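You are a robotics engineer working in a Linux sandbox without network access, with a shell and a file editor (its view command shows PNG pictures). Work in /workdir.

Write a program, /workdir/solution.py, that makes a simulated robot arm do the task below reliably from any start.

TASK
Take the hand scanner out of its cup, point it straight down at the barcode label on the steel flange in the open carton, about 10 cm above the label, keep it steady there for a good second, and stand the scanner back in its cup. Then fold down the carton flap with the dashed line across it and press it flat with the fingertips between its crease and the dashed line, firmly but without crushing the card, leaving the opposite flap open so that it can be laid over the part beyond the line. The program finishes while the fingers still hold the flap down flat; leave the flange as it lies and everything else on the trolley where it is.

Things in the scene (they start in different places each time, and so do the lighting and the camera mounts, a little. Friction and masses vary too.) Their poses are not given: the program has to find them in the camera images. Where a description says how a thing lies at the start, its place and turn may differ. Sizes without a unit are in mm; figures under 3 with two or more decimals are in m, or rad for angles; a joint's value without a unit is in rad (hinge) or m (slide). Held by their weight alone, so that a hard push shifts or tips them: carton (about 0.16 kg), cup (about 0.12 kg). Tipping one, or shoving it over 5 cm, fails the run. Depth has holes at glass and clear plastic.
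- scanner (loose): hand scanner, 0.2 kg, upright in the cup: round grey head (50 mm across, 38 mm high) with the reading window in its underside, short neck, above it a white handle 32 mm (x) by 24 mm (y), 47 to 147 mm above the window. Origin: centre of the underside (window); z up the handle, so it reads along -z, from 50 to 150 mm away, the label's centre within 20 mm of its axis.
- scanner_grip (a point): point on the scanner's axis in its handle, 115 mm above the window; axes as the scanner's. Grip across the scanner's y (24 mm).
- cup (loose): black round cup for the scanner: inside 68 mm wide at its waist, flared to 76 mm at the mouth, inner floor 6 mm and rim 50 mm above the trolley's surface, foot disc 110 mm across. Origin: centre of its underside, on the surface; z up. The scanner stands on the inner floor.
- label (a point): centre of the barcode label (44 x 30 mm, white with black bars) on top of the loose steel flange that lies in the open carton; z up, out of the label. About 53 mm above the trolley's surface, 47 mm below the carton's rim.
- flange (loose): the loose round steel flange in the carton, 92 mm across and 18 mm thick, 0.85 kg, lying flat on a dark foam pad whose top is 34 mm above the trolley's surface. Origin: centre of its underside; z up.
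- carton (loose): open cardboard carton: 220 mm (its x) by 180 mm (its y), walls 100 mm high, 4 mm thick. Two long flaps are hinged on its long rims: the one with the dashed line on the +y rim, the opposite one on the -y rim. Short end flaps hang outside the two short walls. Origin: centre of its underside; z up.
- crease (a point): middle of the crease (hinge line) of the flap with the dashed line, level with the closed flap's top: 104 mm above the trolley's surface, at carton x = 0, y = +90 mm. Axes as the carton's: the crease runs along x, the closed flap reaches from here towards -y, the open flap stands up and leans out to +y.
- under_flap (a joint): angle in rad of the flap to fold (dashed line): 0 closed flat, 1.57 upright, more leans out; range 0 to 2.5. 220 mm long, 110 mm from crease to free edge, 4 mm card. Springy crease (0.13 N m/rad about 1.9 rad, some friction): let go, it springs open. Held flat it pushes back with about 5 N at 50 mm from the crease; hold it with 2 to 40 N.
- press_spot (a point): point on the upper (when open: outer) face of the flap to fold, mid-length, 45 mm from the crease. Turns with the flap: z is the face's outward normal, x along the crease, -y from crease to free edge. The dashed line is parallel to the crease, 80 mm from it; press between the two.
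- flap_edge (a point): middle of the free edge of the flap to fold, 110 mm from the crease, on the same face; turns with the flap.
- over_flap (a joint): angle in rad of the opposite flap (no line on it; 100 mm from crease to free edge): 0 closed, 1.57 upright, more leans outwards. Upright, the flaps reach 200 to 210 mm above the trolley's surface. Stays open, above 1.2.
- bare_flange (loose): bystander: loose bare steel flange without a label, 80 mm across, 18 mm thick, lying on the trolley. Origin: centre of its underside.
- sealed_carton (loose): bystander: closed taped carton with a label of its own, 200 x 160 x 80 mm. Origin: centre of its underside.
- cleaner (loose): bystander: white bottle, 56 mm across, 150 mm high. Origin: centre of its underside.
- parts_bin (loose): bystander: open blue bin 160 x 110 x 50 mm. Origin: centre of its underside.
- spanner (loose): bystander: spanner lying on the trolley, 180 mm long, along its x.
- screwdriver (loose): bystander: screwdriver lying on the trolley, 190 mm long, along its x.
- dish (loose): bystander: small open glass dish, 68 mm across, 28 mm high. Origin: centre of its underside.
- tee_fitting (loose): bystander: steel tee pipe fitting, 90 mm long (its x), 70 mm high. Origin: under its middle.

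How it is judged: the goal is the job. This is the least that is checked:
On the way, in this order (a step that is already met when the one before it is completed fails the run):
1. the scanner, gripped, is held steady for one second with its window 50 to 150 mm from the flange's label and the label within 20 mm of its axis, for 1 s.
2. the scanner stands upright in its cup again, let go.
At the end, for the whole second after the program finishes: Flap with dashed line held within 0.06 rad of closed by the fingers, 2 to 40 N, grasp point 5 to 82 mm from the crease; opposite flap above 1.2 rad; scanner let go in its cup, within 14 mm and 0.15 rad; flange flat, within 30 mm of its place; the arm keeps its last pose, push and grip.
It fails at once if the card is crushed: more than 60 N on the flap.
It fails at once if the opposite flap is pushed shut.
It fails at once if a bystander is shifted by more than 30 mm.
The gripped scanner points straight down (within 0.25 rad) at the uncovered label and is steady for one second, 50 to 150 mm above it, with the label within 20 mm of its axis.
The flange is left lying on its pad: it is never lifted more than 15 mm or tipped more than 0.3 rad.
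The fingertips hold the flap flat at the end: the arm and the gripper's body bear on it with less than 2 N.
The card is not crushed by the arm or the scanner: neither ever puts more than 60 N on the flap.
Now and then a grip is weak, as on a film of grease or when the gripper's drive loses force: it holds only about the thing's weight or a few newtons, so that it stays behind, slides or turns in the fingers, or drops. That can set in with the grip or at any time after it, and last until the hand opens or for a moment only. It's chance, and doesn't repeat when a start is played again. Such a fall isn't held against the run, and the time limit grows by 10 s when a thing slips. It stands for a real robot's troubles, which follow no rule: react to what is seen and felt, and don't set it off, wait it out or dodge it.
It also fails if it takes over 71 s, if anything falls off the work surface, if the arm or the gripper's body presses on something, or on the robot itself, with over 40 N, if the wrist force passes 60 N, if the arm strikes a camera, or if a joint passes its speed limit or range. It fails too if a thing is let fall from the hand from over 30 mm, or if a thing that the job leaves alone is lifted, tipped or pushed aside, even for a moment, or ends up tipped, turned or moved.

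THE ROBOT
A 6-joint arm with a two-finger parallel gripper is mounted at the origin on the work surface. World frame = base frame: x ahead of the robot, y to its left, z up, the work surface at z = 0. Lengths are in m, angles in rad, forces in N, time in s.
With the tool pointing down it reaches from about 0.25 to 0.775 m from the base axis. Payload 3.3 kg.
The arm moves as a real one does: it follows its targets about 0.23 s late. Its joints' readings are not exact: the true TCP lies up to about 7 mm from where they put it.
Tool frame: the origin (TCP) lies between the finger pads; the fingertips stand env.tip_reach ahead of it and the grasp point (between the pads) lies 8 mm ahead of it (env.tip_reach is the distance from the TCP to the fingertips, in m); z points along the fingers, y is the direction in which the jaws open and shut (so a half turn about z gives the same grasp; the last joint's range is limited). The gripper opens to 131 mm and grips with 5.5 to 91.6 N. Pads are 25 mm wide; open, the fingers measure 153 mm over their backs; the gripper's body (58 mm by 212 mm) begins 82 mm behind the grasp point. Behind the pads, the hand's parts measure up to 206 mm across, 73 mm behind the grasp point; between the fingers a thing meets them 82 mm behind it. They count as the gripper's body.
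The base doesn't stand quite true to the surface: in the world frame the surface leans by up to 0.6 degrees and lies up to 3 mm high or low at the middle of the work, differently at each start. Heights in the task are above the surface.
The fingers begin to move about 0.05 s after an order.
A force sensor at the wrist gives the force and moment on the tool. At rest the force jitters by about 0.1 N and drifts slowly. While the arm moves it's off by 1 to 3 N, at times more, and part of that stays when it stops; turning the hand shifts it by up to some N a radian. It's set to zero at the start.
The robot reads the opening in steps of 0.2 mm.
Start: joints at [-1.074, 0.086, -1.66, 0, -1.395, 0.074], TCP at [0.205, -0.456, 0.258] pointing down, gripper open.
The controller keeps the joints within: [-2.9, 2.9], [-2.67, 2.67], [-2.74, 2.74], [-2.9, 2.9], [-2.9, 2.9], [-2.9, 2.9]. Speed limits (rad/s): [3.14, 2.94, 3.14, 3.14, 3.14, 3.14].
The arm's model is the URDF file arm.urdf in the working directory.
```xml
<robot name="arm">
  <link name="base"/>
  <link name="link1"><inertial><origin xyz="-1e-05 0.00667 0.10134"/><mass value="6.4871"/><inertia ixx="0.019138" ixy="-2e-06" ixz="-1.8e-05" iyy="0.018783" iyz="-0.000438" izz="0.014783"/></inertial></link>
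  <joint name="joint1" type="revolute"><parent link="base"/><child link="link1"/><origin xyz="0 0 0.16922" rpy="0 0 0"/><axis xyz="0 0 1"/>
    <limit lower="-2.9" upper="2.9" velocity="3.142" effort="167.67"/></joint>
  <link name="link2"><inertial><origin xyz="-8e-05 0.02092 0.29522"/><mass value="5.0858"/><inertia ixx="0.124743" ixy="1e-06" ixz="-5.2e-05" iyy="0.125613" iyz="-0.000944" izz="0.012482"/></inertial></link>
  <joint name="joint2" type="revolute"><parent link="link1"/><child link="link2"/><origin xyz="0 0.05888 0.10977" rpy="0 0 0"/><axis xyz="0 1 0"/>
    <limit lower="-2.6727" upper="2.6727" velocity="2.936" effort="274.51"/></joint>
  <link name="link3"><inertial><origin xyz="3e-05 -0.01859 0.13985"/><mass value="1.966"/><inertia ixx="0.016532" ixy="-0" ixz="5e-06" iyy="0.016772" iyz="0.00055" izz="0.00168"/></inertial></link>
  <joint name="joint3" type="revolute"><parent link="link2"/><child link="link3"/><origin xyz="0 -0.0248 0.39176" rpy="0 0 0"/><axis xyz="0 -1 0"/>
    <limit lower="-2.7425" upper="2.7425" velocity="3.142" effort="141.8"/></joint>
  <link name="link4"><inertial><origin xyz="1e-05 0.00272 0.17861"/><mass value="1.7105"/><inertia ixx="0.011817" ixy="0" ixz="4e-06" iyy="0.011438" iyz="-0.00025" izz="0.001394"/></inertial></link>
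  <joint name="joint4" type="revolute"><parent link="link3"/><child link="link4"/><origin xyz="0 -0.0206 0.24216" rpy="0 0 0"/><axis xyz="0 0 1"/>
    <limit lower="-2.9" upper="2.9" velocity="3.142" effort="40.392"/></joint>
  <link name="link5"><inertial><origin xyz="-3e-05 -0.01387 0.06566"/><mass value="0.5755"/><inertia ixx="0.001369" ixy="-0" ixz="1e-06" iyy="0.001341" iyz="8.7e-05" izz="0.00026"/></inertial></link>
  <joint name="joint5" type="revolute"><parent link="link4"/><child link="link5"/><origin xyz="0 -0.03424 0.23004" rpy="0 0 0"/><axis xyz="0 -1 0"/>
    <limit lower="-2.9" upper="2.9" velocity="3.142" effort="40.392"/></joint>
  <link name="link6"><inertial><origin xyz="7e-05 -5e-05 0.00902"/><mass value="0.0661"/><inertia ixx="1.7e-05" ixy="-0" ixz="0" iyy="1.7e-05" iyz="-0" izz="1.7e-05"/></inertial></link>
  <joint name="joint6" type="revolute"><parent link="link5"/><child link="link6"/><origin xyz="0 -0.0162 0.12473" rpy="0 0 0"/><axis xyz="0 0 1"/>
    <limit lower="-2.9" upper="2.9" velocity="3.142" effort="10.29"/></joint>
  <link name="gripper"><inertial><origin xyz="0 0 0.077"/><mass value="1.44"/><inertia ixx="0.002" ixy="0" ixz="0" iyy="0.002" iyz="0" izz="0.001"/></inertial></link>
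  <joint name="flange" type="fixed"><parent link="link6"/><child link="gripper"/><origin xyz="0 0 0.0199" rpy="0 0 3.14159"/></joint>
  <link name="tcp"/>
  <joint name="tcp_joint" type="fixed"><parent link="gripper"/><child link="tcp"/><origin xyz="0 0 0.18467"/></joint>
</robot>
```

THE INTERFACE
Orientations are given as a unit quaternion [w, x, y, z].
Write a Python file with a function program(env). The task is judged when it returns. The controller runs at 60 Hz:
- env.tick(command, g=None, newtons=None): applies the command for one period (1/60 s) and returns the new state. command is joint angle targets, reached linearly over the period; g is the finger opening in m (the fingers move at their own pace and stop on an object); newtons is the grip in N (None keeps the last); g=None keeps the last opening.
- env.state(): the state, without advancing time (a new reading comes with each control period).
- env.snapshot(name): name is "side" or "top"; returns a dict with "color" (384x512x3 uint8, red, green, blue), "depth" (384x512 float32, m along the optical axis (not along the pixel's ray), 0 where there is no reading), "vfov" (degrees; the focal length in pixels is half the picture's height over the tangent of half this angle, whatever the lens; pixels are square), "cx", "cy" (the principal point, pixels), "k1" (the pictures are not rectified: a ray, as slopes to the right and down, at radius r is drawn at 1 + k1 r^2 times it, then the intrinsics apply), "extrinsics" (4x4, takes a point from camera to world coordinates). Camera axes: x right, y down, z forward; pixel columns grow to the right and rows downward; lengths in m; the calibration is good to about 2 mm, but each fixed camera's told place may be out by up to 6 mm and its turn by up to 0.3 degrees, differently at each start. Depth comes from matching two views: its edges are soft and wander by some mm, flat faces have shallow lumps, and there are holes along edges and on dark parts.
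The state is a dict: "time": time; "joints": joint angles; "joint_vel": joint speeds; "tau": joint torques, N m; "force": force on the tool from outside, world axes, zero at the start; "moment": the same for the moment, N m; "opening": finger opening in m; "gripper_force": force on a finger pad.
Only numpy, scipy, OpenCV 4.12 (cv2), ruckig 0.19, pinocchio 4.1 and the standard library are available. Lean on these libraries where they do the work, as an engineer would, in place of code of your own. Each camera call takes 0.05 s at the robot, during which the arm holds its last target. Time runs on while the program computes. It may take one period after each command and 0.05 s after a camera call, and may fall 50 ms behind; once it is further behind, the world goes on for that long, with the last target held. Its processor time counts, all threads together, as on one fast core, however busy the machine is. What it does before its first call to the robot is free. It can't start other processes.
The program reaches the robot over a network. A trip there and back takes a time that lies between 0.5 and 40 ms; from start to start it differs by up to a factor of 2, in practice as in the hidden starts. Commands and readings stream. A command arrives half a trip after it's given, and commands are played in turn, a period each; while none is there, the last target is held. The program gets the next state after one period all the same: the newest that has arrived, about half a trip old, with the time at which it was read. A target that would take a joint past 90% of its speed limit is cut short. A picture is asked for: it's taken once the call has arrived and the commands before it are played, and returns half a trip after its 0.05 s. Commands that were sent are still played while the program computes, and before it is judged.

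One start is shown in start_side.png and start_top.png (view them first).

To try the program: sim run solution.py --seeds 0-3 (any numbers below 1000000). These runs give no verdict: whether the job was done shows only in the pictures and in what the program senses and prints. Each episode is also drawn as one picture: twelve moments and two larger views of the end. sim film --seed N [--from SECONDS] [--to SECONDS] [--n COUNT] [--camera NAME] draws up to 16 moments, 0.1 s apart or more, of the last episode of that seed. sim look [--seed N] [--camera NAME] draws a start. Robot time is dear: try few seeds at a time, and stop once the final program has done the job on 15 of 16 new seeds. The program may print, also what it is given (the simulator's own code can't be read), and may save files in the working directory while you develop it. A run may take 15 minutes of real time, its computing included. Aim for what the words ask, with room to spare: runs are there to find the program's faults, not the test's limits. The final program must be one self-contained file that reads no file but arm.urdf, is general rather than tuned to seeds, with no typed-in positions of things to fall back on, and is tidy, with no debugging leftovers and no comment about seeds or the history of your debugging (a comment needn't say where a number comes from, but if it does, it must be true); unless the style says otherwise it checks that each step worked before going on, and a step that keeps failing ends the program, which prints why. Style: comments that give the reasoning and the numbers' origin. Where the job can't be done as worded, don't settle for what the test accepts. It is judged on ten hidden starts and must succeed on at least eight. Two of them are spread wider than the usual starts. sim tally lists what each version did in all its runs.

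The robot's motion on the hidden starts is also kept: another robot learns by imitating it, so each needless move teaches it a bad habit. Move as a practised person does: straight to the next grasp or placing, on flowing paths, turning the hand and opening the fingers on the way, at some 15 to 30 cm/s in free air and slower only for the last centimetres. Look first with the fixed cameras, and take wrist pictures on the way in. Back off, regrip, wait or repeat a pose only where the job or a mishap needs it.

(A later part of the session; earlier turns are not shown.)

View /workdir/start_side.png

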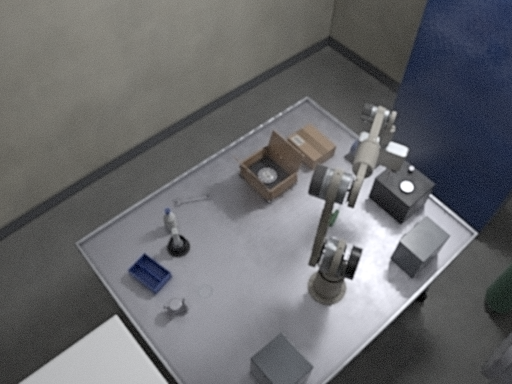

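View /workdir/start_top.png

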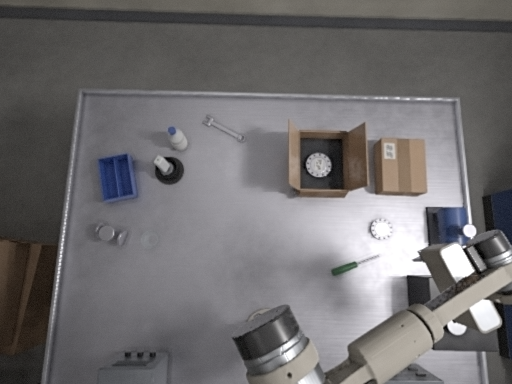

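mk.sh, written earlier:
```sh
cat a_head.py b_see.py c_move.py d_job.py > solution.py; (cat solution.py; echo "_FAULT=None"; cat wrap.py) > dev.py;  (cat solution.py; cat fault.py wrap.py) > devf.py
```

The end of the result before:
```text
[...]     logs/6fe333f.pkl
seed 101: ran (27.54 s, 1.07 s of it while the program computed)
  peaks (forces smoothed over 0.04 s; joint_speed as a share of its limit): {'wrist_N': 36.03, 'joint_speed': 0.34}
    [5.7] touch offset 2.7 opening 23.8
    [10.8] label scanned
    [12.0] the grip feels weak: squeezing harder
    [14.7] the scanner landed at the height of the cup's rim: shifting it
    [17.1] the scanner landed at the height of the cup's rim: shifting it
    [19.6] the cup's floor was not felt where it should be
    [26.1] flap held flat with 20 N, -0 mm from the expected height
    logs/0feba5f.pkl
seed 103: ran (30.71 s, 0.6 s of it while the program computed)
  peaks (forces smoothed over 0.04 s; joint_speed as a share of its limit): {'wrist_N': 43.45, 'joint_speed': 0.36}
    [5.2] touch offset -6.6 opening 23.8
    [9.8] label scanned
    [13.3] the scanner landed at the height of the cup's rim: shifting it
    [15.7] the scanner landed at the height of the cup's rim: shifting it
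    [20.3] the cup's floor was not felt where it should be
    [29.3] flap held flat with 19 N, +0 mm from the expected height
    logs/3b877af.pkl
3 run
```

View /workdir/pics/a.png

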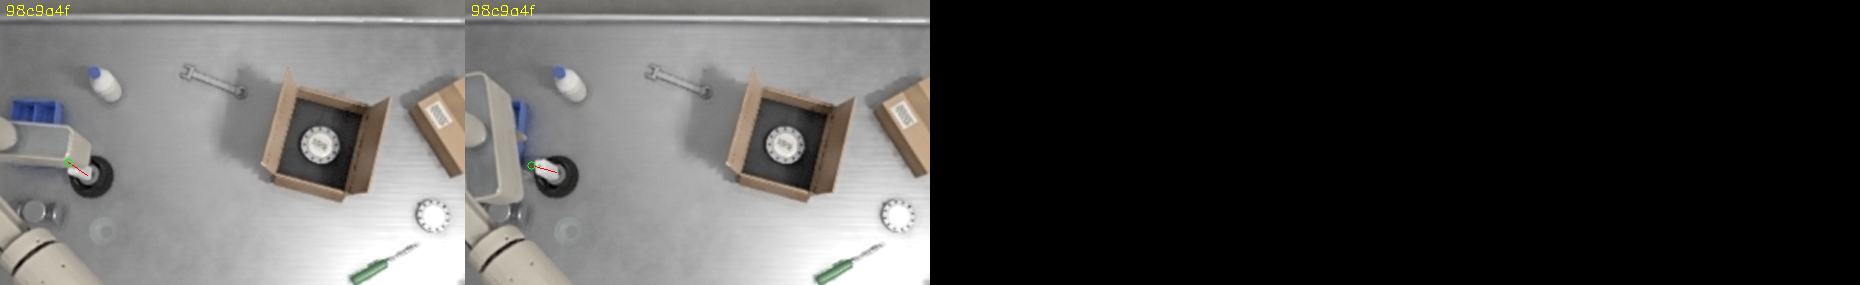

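```bash
cd /workdir && sh mk.sh && wc -l solution.py && cat a_head.py b_see.py
```

```bash
cd /workdir && cat c_move.py
```

```bash
cd /workdir && cat d_job.py
```

```text
1159 solution.py
"""Scan the flange's label with the hand scanner, stand the scanner back in its cup,
then fold the carton's dashed flap down and hold it flat.

Units are m, rad, N and s. Positions are kept as (x, y, height above the trolley's
surface); Camera and Arm convert from and to the world frame, in which the surface leans.
A hand pose is the grasp point (between the pads) and the tool's rotation matrix.
"""
import itertools

import cv2
import numpy as np
import pinocchio as pin
from scipy.ndimage import uniform_filter1d
from scipy.optimize import least_squares, minimize

# ---- Sizes from the task description ----
DT = 1 / 60
GRASP_AHEAD = 0.008                 # grasp point ahead of the TCP
PAD_WIDTH, FINGER_THICKNESS = 0.025, 0.011
BODY_X, BODY_Y, BODY_BEHIND = 0.029, 0.106, 0.073        # half sizes; start behind the grasp point
HEAD_RADIUS, HEAD_HEIGHT = 0.025, 0.038
HANDLE_X, HANDLE_Y = 0.032, 0.024
HANDLE_START, SCANNER_LENGTH = 0.047, 0.147
CUP_FOOT_RADIUS, CUP_FLOOR, CUP_RIM = 0.055, 0.006, 0.050
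FLANGE_RADIUS, FOAM_HEIGHT, LABEL_HEIGHT = 0.046, 0.034, 0.053
CARTON_X, CARTON_Y, CARTON_RIM = 0.110, 0.090, 0.100     # half length, half width, height
CARD, CREASE_HEIGHT, FLAP_WIDTH, DASHED_LINE = 0.004, 0.104, 0.110, 0.080
TALLEST = CREASE_HEIGHT + FLAP_WIDTH                     # an upright flap tops all else
SCAN_RANGE = 0.100

# ---- Sizes from arm.urdf ----
SHOULDER = np.array([0.0, 0.0, 0.279])
UPPER_ARM, FOREARM = 0.392, 0.472
MOUNT_BEHIND, WRIST_BEHIND = 0.193, 0.337                # the hand's mount and joint 5, behind the grasp point

# ---- Measured on this robot ----
# Closing on the handle, the fingers meet it on average 4 mm to the left of where joints and
# cameras put it, 0.6 m from the base. That is taken up as an offset of joint 1's reading.
JOINT_OFFSETS = np.array([-0.007, 0, 0, 0, 0, 0])

# ---- Choices ----
GRIP_AT = 0.105         # above the window: pads well on the handle, the hand's body above the bottle
GRIP_OPENING = 0.070    # 23 mm a side, for up to 12 mm of camera error and 7 mm of arm error
GRIP_FORCE = 40.0       # twenty times the scanner's weight; doubled if the grip feels weak
FREE_HEIGHT = TALLEST + 0.055               # of the grasp point: the fingertips clear a flap by 44 mm
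CARRY_HEIGHT = TALLEST + 0.040 + GRIP_AT    # the same with the scanner: its window clears by 40 mm
SCAN_TIME = 1.3         # "a good second"
PRESS_AT = 0.042        # the fingers' middle from the crease: some 25 mm to spare either side
PRESS_FORCE = 15.0      # three times the crease's push, a quarter of what crushes the card
FAST = 0.28             # m/s in free air
TRIES = 4

UP = np.array([0.0, 0.0, 1.0])


class Failure(Exception):
    """A step cannot be done; the message says why."""


class Mishap(Exception):
    """A step went wrong in a way that a fresh look and another try may put right."""


def rot_z(angle):
    c, s = np.cos(angle), np.sin(angle)
    return np.array([[c, -s, 0.0], [s, c, 0.0], [0.0, 0.0, 1.0]])


def at_height(point, height):
    return np.array([point[0], point[1], height])


def unit(v):
    return v / np.linalg.norm(v)


def ring(radius, n=48):
    a = np.arange(n) * 2 * np.pi / n
    return radius * np.column_stack([np.cos(a), np.sin(a), np.zeros(n)])


# ======================================================================== seeing

class Camera:
    """A fixed camera and its latest picture: rgb, grey, brown and a point per pixel (xyz)."""

    def __init__(self, env, name, frames):
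        self.env, self.name = env, name
        shots = [env.snapshot(name) for _ in range(frames)]
        shot = shots[0]
        self.focal = len(shot["depth"]) / 2 / np.tan(np.radians(shot["vfov"]) / 2)
        self.centre, self.k1 = np.array([shot["cx"], shot["cy"]]), shot["k1"]
        self.axes, self.eye = shot["extrinsics"][:3, :3], shot["extrinsics"][:3, 3]
        rows, cols = np.indices(shot["depth"].shape)
        drawn = slopes = (np.dstack([cols, rows]) - self.centre) / self.focal
        for _ in range(4):          # the lens law, inverted by fixed-point iteration
            slopes = drawn / (1 + self.k1 * (slopes ** 2).sum(-1, keepdims=True))
        self.rays = np.dstack([slopes, np.ones(rows.shape)]) @ self.axes.T

        # Heights are taken from the surface as this camera sees it, which cancels the
        # camera's own error in height and tilt. The surface also gives the white balance.
        self.plane, self.balance = np.zeros(3), np.ones(3, np.float32)
        self._develop(shots)
        low = (self.in_reach() & (abs(self.xyz[..., 2]) < 0.04))[::3, ::3]
        points = self.xyz[::3, ::3][low]
        design, flat = np.column_stack([points[:, :2], np.ones(len(points))]), slice(None)
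        for _ in range(5):
            self.plane = np.linalg.lstsq(design[flat], points[flat, 2], rcond=None)[0]
            error = abs(points[:, 2] - design @ self.plane)
            flat = error < 3.5 * np.median(error)
        steel = np.median(self.rgb[::3, ::3][low][flat], axis=0)
        self.balance, self.steel_grey = steel.mean() / steel, steel.mean()
        self._develop(shots)

    def look(self, frames=1):
        self._develop([self.env.snapshot(self.name) for _ in range(frames)])

    def _develop(self, shots):
        self.rgb = np.mean([s["color"] for s in shots], axis=0, dtype=np.float32) * self.balance
        red, green, blue = cv2.split(self.rgb)
        self.grey = (red + green + blue) / 3
        self.brown = (red - blue) / (red + blue + 10)       # steel 0, card above 0.12
        total = sum(s["depth"] for s in shots)
        count = sum((s["depth"] > 0).astype(np.float32) for s in shots)
        self.depth = np.where(count > 0, total / np.maximum(count, 1), np.nan)
        self.xyz = self.rays * self.depth[..., None] + self.eye
        self.xyz[..., 2] -= self._surface(self.xyz)

    def _surface(self, p):
        return p[..., 0] * self.plane[0] + p[..., 1] * self.plane[1] + self.plane[2]

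    def in_reach(self):
        radius = np.hypot(self.xyz[..., 0], self.xyz[..., 1])
        return (self.xyz[..., 0] > 0.1) & (radius > 0.2) & (radius < 0.85)

    def pixel(self, points):
        local = (points + self._surface(points)[..., None] * UP - self.eye) @ self.axes
        slopes = local[..., :2] / local[..., 2:]
        return slopes * (1 + self.k1 * (slopes ** 2).sum(-1, keepdims=True)) * self.focal + self.centre

    def sample(self, image, points):
        """The values of a one-channel image where a row or a grid of points is drawn."""
        uv = self.pixel(points).astype(np.float32)
        values = cv2.remap(image, uv.reshape(-1, uv.shape[-2], 2), None, cv2.INTER_LINEAR,
                           borderMode=cv2.BORDER_REPLICATE)
        return values.reshape(uv.shape[:-1])


def level_grid(centre, half, step):
    x, y = np.meshgrid(*[np.arange(-half, half + step / 2, step)] * 2, indexing="ij")
    return centre + np.dstack([x, y, np.zeros_like(x)])


def blobs(mask, least):
    """Connected parts of a mask with at least so many pixels, largest first."""
    _, labels, stats, _ = cv2.connectedComponentsWithStats(mask.astype(np.uint8))
    area = stats[:, cv2.CC_STAT_AREA]
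    return [labels == k for k in np.argsort(-area) if k and area[k] >= least]


def fit_disc(cam, guess, radius, bright):
    """Centre of a level disc from its outline, and the share of the outline that was seen.

    Outlines come from the colour picture, as the depth's edges wander by some mm."""
    centre, spokes, log_grey = guess.copy(), ring(1.0), np.log(cam.grey + 10)
    for span in (0.016, 0.007):
        radii = np.arange(radius - span, radius + span, 0.0005)
        profile = cam.sample(log_grey, centre + spokes[:, None] * radii[:, None])
        slope = np.gradient(uniform_filter1d(profile, 7, axis=1), axis=1) * (-1 if bright else 1)
        strong = slope.max(1) >= 0.3 * np.percentile(slope.max(1), 75)
        if strong.sum() < 6:
            return centre, 0.0
        edge = centre[:2] + spokes[strong, :2] * radii[slope.argmax(1)[strong], None]
        fit = least_squares(lambda v: np.linalg.norm(edge - v[:2], axis=1) - v[2],
                            [*centre[:2], radius], loss="cauchy", f_scale=0.001)
        centre[:2] = fit.x[:2]
    return centre, (abs(fit.fun) < 0.002).sum() / len(spokes)


def find_cup(top):
    """The cup and roughly the top of the handle upright in it, or None.

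    The bottle and the trolley's fixtures are as tall as the scanner, but only the scanner has
    a small top with a round black foot below it, and bare steel beyond that."""
    height, found = top.xyz[..., 2].astype(np.float32), []
    for blob in blobs((abs(height - CUP_FLOOR - SCANNER_LENGTH) < 0.018) & top.in_reach(), 15):
        points = top.xyz[blob]
        foot = at_height(np.median(points[points[:, 2] >= np.median(points[:, 2])], axis=0), CUP_FLOOR / 2)
        inside, outside = (np.median(top.sample(top.grey, foot + ring(r))) for r in (0.04, 0.075))
        bare = np.mean(abs(top.sample(height, foot + ring(0.075))) < 0.012)
        if np.ptp(points[:, :2], axis=0).max() < 0.06 and inside < 0.8 * outside and bare > 0.35:
            cup, seen = fit_disc(top, foot, CUP_FOOT_RADIUS, bright=False)
            if seen > 0.45 and np.linalg.norm(cup - foot) < 0.022:      # a leaning handle is much further off
                found.append((seen, cup, at_height(foot, CUP_FLOOR + SCANNER_LENGTH)))
    return max(found, key=lambda f: f[0])[1:] if found else None


def fit_handle(top, guess, cup):
    """Centre of the top of an upright handle, and the direction of its long side.

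    The top is only some 8 by 11 pixels and may be as bright as the steel, so it is fitted by
    drawing it: surface, cup, head and each face get the grey that best explains the picture."""
    # A dark dot on the top marks the axis: the spot darkest against all that is round it.
    grid = level_grid(guess, 0.018, 0.0005)
    grey = top.sample(top.grey, grid)
    radius = np.hypot(*np.indices((33, 33)) - 16) * 0.0005
    darkness = cv2.erode(grey, ((radius > 0.005) & (radius < 0.008)).astype(np.uint8)) - grey
    inner = np.s_[14:-14, 14:-14]
    dot = grid[inner].reshape(-1, 3)[darkness[inner].argmax()]

    half, fine, regions = 12, 4, 7
    size = 2 * half + 1
    corner = np.round(top.pixel(dot)).astype(int) - half
    row, col = (np.indices((size, size)) - half).reshape(2, -1) / half
    weight = np.exp(-2 * (row ** 2 + col ** 2))
    seen = top.grey[corner[1]:corner[1] + size, corner[0]:corner[0] + size].ravel() * weight
    outline = np.array([[1, 1, 0], [-1, 1, 0], [-1, -1, 0], [1, -1, 0]]) * [HANDLE_X / 2, HANDLE_Y / 2, 0]

    def paint(canvas, points, region):
        uv = (top.pixel(points) - corner + 0.5) * fine - 0.5
        cv2.fillConvexPoly(canvas, cv2.convexHull(np.round(uv * 16).astype(np.int32)), region, shift=4)

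    backdrop = np.zeros((size * fine, size * fine), np.uint8)
    paint(backdrop, np.vstack([cup + ring(CUP_FOOT_RADIUS), at_height(cup, CUP_RIM) + ring(0.04)]), 1)
    paint(backdrop, dot - (SCANNER_LENGTH - HEAD_HEIGHT) * UP + ring(HEAD_RADIUS), 2)

    def misfit(v):
        centre, canvas = dot + [v[0], v[1], 0], backdrop.copy()
        corners = centre + outline @ rot_z(v[2]).T
        for k, (a, b) in enumerate(zip(corners, np.roll(corners, 1, axis=0))):
            if ((a + b) / 2 - centre) @ (top.eye - a) > 0:
                drop = (SCANNER_LENGTH - HANDLE_START) * UP
                paint(canvas, np.array([a, b, a - drop, b - drop]), 3 + k % 2)
        paint(canvas, corners, 5)
        paint(canvas, centre + ring(0.003, 8), 6)
        cover = cv2.resize(np.eye(regions, dtype=np.float32)[canvas], (size, size), interpolation=cv2.INTER_AREA)
        cover = cv2.GaussianBlur(cover, (0, 0), 0.7).reshape(-1, regions)
        design = np.column_stack([cover, cover[:, 0] * row, cover[:, 0] * col]) * weight[:, None]
        greys = np.linalg.solve(design.T @ design + 1e-4 * np.eye(regions + 2), design.T @ seen)
        return np.sum((design @ greys - seen) ** 2)

    start = np.array(min(([0, 0, yaw] for yaw in np.arange(24) * np.pi / 24), key=misfit))
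    simplex = np.vstack([start, start + np.diag([0.001, 0.001, 0.08])])
    v = minimize(misfit, start, method="Nelder-Mead", options={"initial_simplex": simplex, "maxfev": 40}).x
    return dot + [v[0], v[1], 0], v[2]


class Carton:
    """The open carton's pose, with the dashed flap on its +y side, and the flaps' angles."""

    def __init__(self, top, side):
        # Foam and flange are the only broad, colourless face at their height. Closing fills the
        # depth's holes; opening removes the thin soft edges of taller things.
        height = top.xyz[..., 2]
        foam = (height > FOAM_HEIGHT - 0.01) & (height < LABEL_HEIGHT + 0.01) & (abs(top.brown) < 0.12) & top.in_reach()
        solid = cv2.morphologyEx(foam.astype(np.uint8), cv2.MORPH_CLOSE, np.ones((3, 3), np.uint8))
        pads = blobs(cv2.morphologyEx(solid, cv2.MORPH_OPEN, np.ones((5, 5), np.uint8)), 500)
        if not pads:
            raise Failure("the open carton's foam pad is not to be seen")
        middle, _, degrees = cv2.minAreaRect(top.xyz[pads[0] & foam][:, :2].astype(np.float32))

        # The foam gives the turn but for quarter turns, and the flaps but for a half turn.
        few = np.vstack([self._card(cam, middle)[::5] for cam in (top, side)])
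        self._set(min((self._fit(lambda v: self._distance(v, few), [*middle, np.radians(degrees) + turn, 1.9, 1.9], 0.01)
                       for turn in (0, np.pi / 2)), key=lambda f: f.cost).x)
        self.side_shift = self.refit(top, side)
        # The dashed line settles that. It can be invisible (edge on, or between two rows of
        # pixels); then the pose with the smaller turn from the world's axes is taken.
        dashes = {sign: self._dashes(top, sign) for sign in (1, -1)}
        if max(dashes.values()) > 0.03:
            reverse = dashes[-1] > dashes[1]
        else:
            reverse = np.cos(self.yaw) < 0
        if reverse:
            self._set([*self.origin[:2], self.yaw + np.pi, self.angle[-1], self.angle[1]])

    def _set(self, v):
        self.origin, self.yaw, self.axes = at_height(v, 0.0), v[2], rot_z(v[2])
        self.angle = {1: v[3], -1: v[4]}

    @staticmethod
    def _fit(residuals, start, tolerance):
        """A robust fit that keeps both flaps open. A flap can only be fitted from near its
        points, so each one's angle is first tried over its whole range."""
        v = np.array(start)
        for k in (3, 4):
            trials = np.tile(v, (12, 1))
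            trials[:, k] = np.linspace(1.35, 2.45, 12)
            v = min(trials, key=lambda t: np.log1p((residuals(t) / tolerance) ** 2).sum())
        low, high, scale = np.full(len(v), -np.inf), np.full(len(v), np.inf), np.full(len(v), 0.01)
        low[3:5], high[3:5], scale[2:5] = 1.2, 2.55, 0.1
        return least_squares(residuals, v, bounds=(low, high), x_scale=scale, loss="soft_l1", f_scale=tolerance / 2,
                             max_nfev=20)

    def refit(self, top, side):
        """Fit walls and flaps to the card-coloured points of both cameras: a flap that one sees
        edge on, the other sees from its face. Returns how far the side camera's view is shifted."""
        from_top, from_side = self._card(top, self.origin[:2]), self._card(side, self.origin[:2])
        start = [*self.origin[:2], self.yaw, self.angle[1], self.angle[-1]]
        # Card that is far from the rough fit belongs to the sealed carton.
        from_top, from_side = (p[(p[:, 2] > CARTON_RIM) | (self._distance(start, p) < 0.025)] for p in (from_top, from_side))
        fit = self._fit(lambda v: np.concatenate([self._distance(v[:5], from_top),
                                                  self._distance(v[:5], from_side - v[5:]) / 2, v[5:] / 2]),
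                        start + [0, 0, 0], 0.004)
        if len(from_top) < 100 or np.median(fit.fun[:len(from_top)]) > 0.006:      # good fits leave about 2 mm
            raise Failure("what is seen does not fit the open carton")
        self._set(fit.x)
        return at_height(fit.x[5:], 0.0)

    @staticmethod
    def _card(cam, middle):
        """Points on card. Colour is blurred in the pictures, so a flap seen narrow looks pale."""
        p = cam.xyz[cam.brown > np.where(cam.xyz[..., 2] > CARTON_RIM + 0.02, 0.05, 0.13)][::2]
        return p[(p[:, 2] > 0.045) & (p[:, 2] < TALLEST + 0.015) & (np.linalg.norm(p[:, :2] - middle, axis=1) < 0.22)]

    @staticmethod
    def _distance(v, points):
        """From points to the nearest wall or flap; v = x, y, yaw and the two flaps' angles."""
        x, y, z = ((points - at_height(v, 0.0)) @ rot_z(v[2])).T
        past_x, past_y, past_z = (np.maximum(d, 0) for d in (abs(x) - CARTON_X, abs(y) - CARTON_Y, z - CARTON_RIM))
        squares = [(abs(y) - CARTON_Y + CARD / 2) ** 2 + past_x ** 2 + past_z ** 2,
                   (abs(x) - CARTON_X) ** 2 + past_y ** 2 + past_z ** 2]
        for sign, angle in ((1, v[3]), (-1, v[4])):
            out, up = sign * y - CARTON_Y, z - CREASE_HEIGHT
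            along = up * np.sin(angle) - out * np.cos(angle)
            off = out * np.sin(angle) + up * np.cos(angle) + CARD / 2
            squares.append(off ** 2 + past_x ** 2 + (along - np.clip(along, 0, 0.105)) ** 2)
        return np.sqrt(np.min(squares, axis=0))

    def on_flap(self, sign, x, r, angle=None):
        """Points on the flap of the sign's side, x along its crease and r from it."""
        angle = self.angle[sign] if angle is None else angle
        x, r = np.broadcast_arrays(x, r)
        local = np.stack([x, sign * (CARTON_Y - r * np.cos(angle)), CREASE_HEIGHT + r * np.sin(angle)], axis=-1)
        return self.origin + local @ self.axes.T

    def _dashes(self, top, sign):
        """How strongly a flap shows the dashed line; 0 if it is seen edge on.

        Dashes are thinner than a pixel and show as a row of dark specks, so the rows near
        the line's place are compared with those nearer the crease. In the top camera's
        pictures plain card scores up to 0.013, and dashes that show mostly 0.03 to 0.09."""
        r = np.arange(0.030, DASHED_LINE + 0.016, 0.001)
        grid = self.on_flap(sign, np.arange(-0.1, 0.1, 0.001), r[:, None])
        normal = unit(np.cross(grid[-1, 0] - grid[0, 0], self.axes[:, 0]))
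        facing = abs(normal @ unit(top.eye - grid.mean((0, 1))))
        if facing < 0.3:
            return 0.0
        grey = np.log(top.sample(top.grey, grid) + 5)
        specks = cv2.morphologyEx(grey, cv2.MORPH_BLACKHAT, np.ones((1, 17), np.uint8)).mean(1)
        # The free edge is jagged too, so only rows with 16 mm of card beyond them count.
        brown = top.sample(top.brown, grid).mean(1)
        card = np.cumprod(brown > 0.6 * np.median(brown[:30])) > 0
        rows = specks[:-16][card[16:] & (r[:-16] > 0.058)]
        return (rows.max() - np.median(specks[:22])) / facing if len(rows) else 0.0

    def outline(self):
        """Points on the flaps and along the short rims, which a camera may see only edge on."""
        x, r = np.linspace(-CARTON_X, CARTON_X, 23), np.linspace(0, FLAP_WIDTH, 10)[:, None]
        rims = [[sign * CARTON_X, y, CARTON_RIM] for sign in (1, -1) for y in np.linspace(-CARTON_Y, CARTON_Y, 19)]
        return np.vstack([self.on_flap(sign, x, r).reshape(-1, 3) for sign in (1, -1)]
                         + [self.origin + rims @ self.axes.T])


def disc_response(image, radius, step):
    """How much brighter than the ring round it a disc at each cell of a level grid is."""
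    cells = int(radius / step) + 5
    r = np.hypot(*np.indices((2 * cells + 1,) * 2) - cells) * step
    disc, rim = r < radius - 0.002, abs(r - radius - 0.007) < 0.005
    return cv2.filter2D(image, -1, (disc / disc.sum() - rim / rim.sum()).astype(np.float32))


def find_label(top, carton):
    """The label lies in the middle of the flange: the bright disc on the carton's dark foam."""
    grid = level_grid(at_height(carton.origin, LABEL_HEIGHT), 0.14, 0.003)
    grey = np.log(top.sample(top.grey, grid) + 10)
    grey[top.sample(top.brown, grid) > 0.1] = np.percentile(grey, 10)       # card counts as dark
    score = disc_response(grey, FLANGE_RADIUS, 0.003)
    room = np.array([CARTON_X, CARTON_Y]) - FLANGE_RADIUS + 0.005
    score[(abs((grid - carton.origin) @ carton.axes)[..., :2] > room).any(-1)] = -np.inf
    label, seen = fit_disc(top, grid.reshape(-1, 3)[score.argmax()], FLANGE_RADIUS, bright=True)
    if seen < 0.4:
        raise Failure("the flange is not to be seen in the carton")
    return label


def refind_cup(top, cup):
    """The cup, empty or not, near where it stood."""
    grid = level_grid(cup, 0.12, 0.003)
    score = disc_response(np.log(top.sample(top.grey, grid) + 10), CUP_FOOT_RADIUS, 0.003)
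    score[np.linalg.norm(grid - cup, axis=-1) > 0.055] = np.inf
    cup, seen = fit_disc(top, grid.reshape(-1, 3)[score.argmin()], CUP_FOOT_RADIUS, bright=False)
    if seen < 0.3:
        raise Failure("the cup is no longer to be seen")
    return cup


def aim_error(side, window):
    """From where the held scanner's window should be to where the side camera sees it, across
    the line of sight and in height; None if the head is hidden."""
    xyz = side.xyz
    near = np.linalg.norm(xyz[..., :2] - window[:2], axis=-1) < 0.05
    heads = blobs(near & (xyz[..., 2] > LABEL_HEIGHT + 0.035) & (xyz[..., 2] < window[2] + 0.05)
                  & (side.brown < 0.1), 25)
    if not heads:
        return None
    # This camera's depth is good to a centimetre only, so it serves to pick the pixels, whose
    # rays are then cut with the upright plane through the window that faces the camera.
    ahead = unit(at_height(window - side.eye, 0.0))
    across = np.cross(UP, ahead)
    points, rays = xyz[heads[0]], side.rays[heads[0]]
    points = points + rays * ((window - points) @ ahead / (rays @ ahead))[:, None] - window
    low = np.percentile(points[:, 2], 2)
    sideways = points[points[:, 2] < low + 0.06] @ across
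    if np.ptp(sideways) < 0.03:
        return None
    # Lowest in the picture is the window's near rim, less the holes along depth edges.
    rim = (HEAD_RADIUS - 0.012) * rays[0, 2] / (rays[0] @ ahead)
    return sideways.mean() * across + (low - rim) * UP


def scanner_distance(window, axis, points):
    """Signed distance from points to the scanner, its handle taken as round."""
    along = (points - window) @ axis
    radial = np.linalg.norm(points - window - along[:, None] * axis, axis=1)
    distances = []
    for radius, start, end in ((HEAD_RADIUS, 0.0, HEAD_HEIGHT), ((HANDLE_X + HANDLE_Y) / 4, 0.0, SCANNER_LENGTH)):
        d = np.array([radial - radius, abs(along - (start + end) / 2) - (end - start) / 2])
        distances.append(np.linalg.norm(np.maximum(d, 0), axis=0) + np.minimum(d.max(0), 0))
    return np.minimum(*distances)


def find_fallen_scanner(top, depth_before, cup):
    """Window and axis of the scanner, however it lies: it is what is new in the picture, or
    sticks out of the cup, and is neither card nor black."""
    height = top.xyz[..., 2]
    at_cup = np.linalg.norm(top.xyz[..., :2] - cup[:2], axis=-1) < CUP_FOOT_RADIUS
    new = (depth_before - top.depth > 0.012) | (np.isnan(depth_before) & (height > 0.012))
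    new = np.where(at_cup, (height > CUP_RIM) | ((height > 0.02) & (top.grey > 0.8 * top.steel_grey)), new)
    new &= (top.brown < 0.08) & (top.grey > 0.25 * top.steel_grey) & (height < TALLEST) & top.in_reach()
    solid = cv2.morphologyEx(new.astype(np.uint8), cv2.MORPH_CLOSE, np.ones((3, 3), np.uint8))
    parts = blobs(cv2.morphologyEx(solid, cv2.MORPH_OPEN, np.ones((3, 3), np.uint8)), 60)
    if not parts:
        raise Failure("the scanner is nowhere to be seen")
    points = top.xyz[parts[0] & new]
    # Soft depth edges hang like a skirt from the outline; the fit leaves them out.
    inner = top.xyz[(cv2.erode(parts[0].astype(np.uint8), np.ones((3, 3), np.uint8)) > 0) & new]
    middle = inner.mean(0)
    main = np.linalg.svd(inner - middle, full_matrices=False)[2][0]

    def residuals(v):
        axis = unit(v[3:])
        along = (points - v[:3]) @ axis
        ends = (along.min() + along.max() - SCANNER_LENGTH) / 2         # seen from end to end
        return np.concatenate([scanner_distance(v[:3], axis, inner), [ends] * 10, [np.linalg.norm(v[3:]) - 1]])

    starts = [[*middle - 0.012 * UP - axis * SCANNER_LENGTH / 2, *axis] for axis in (main, -main)]
    starts.append([*points[points[:, 2].argmax()] - SCANNER_LENGTH * UP, *UP])
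    fits = [least_squares(residuals, v, loss="soft_l1", f_scale=0.003, x_scale=[0.01] * 3 + [0.1] * 3, max_nfev=30)
            for v in starts]

    def doubt(fit):
        """The misfit, trebled if the grey head would be brighter than the white handle."""
        grey = top.sample(top.grey, fit.x[:3] + np.outer([0.015, 0.025, 0.11, 0.13], unit(fit.x[3:])))
        return fit.cost * (3 if grey[:2].mean() > grey[2:].mean() else 1)

    fit = min(fits, key=doubt)
    if np.median(abs(fit.fun)) > 0.005:
        raise Failure("what is new on the trolley does not fit the scanner")
    return fit.x[:3], unit(fit.x[3:])
```

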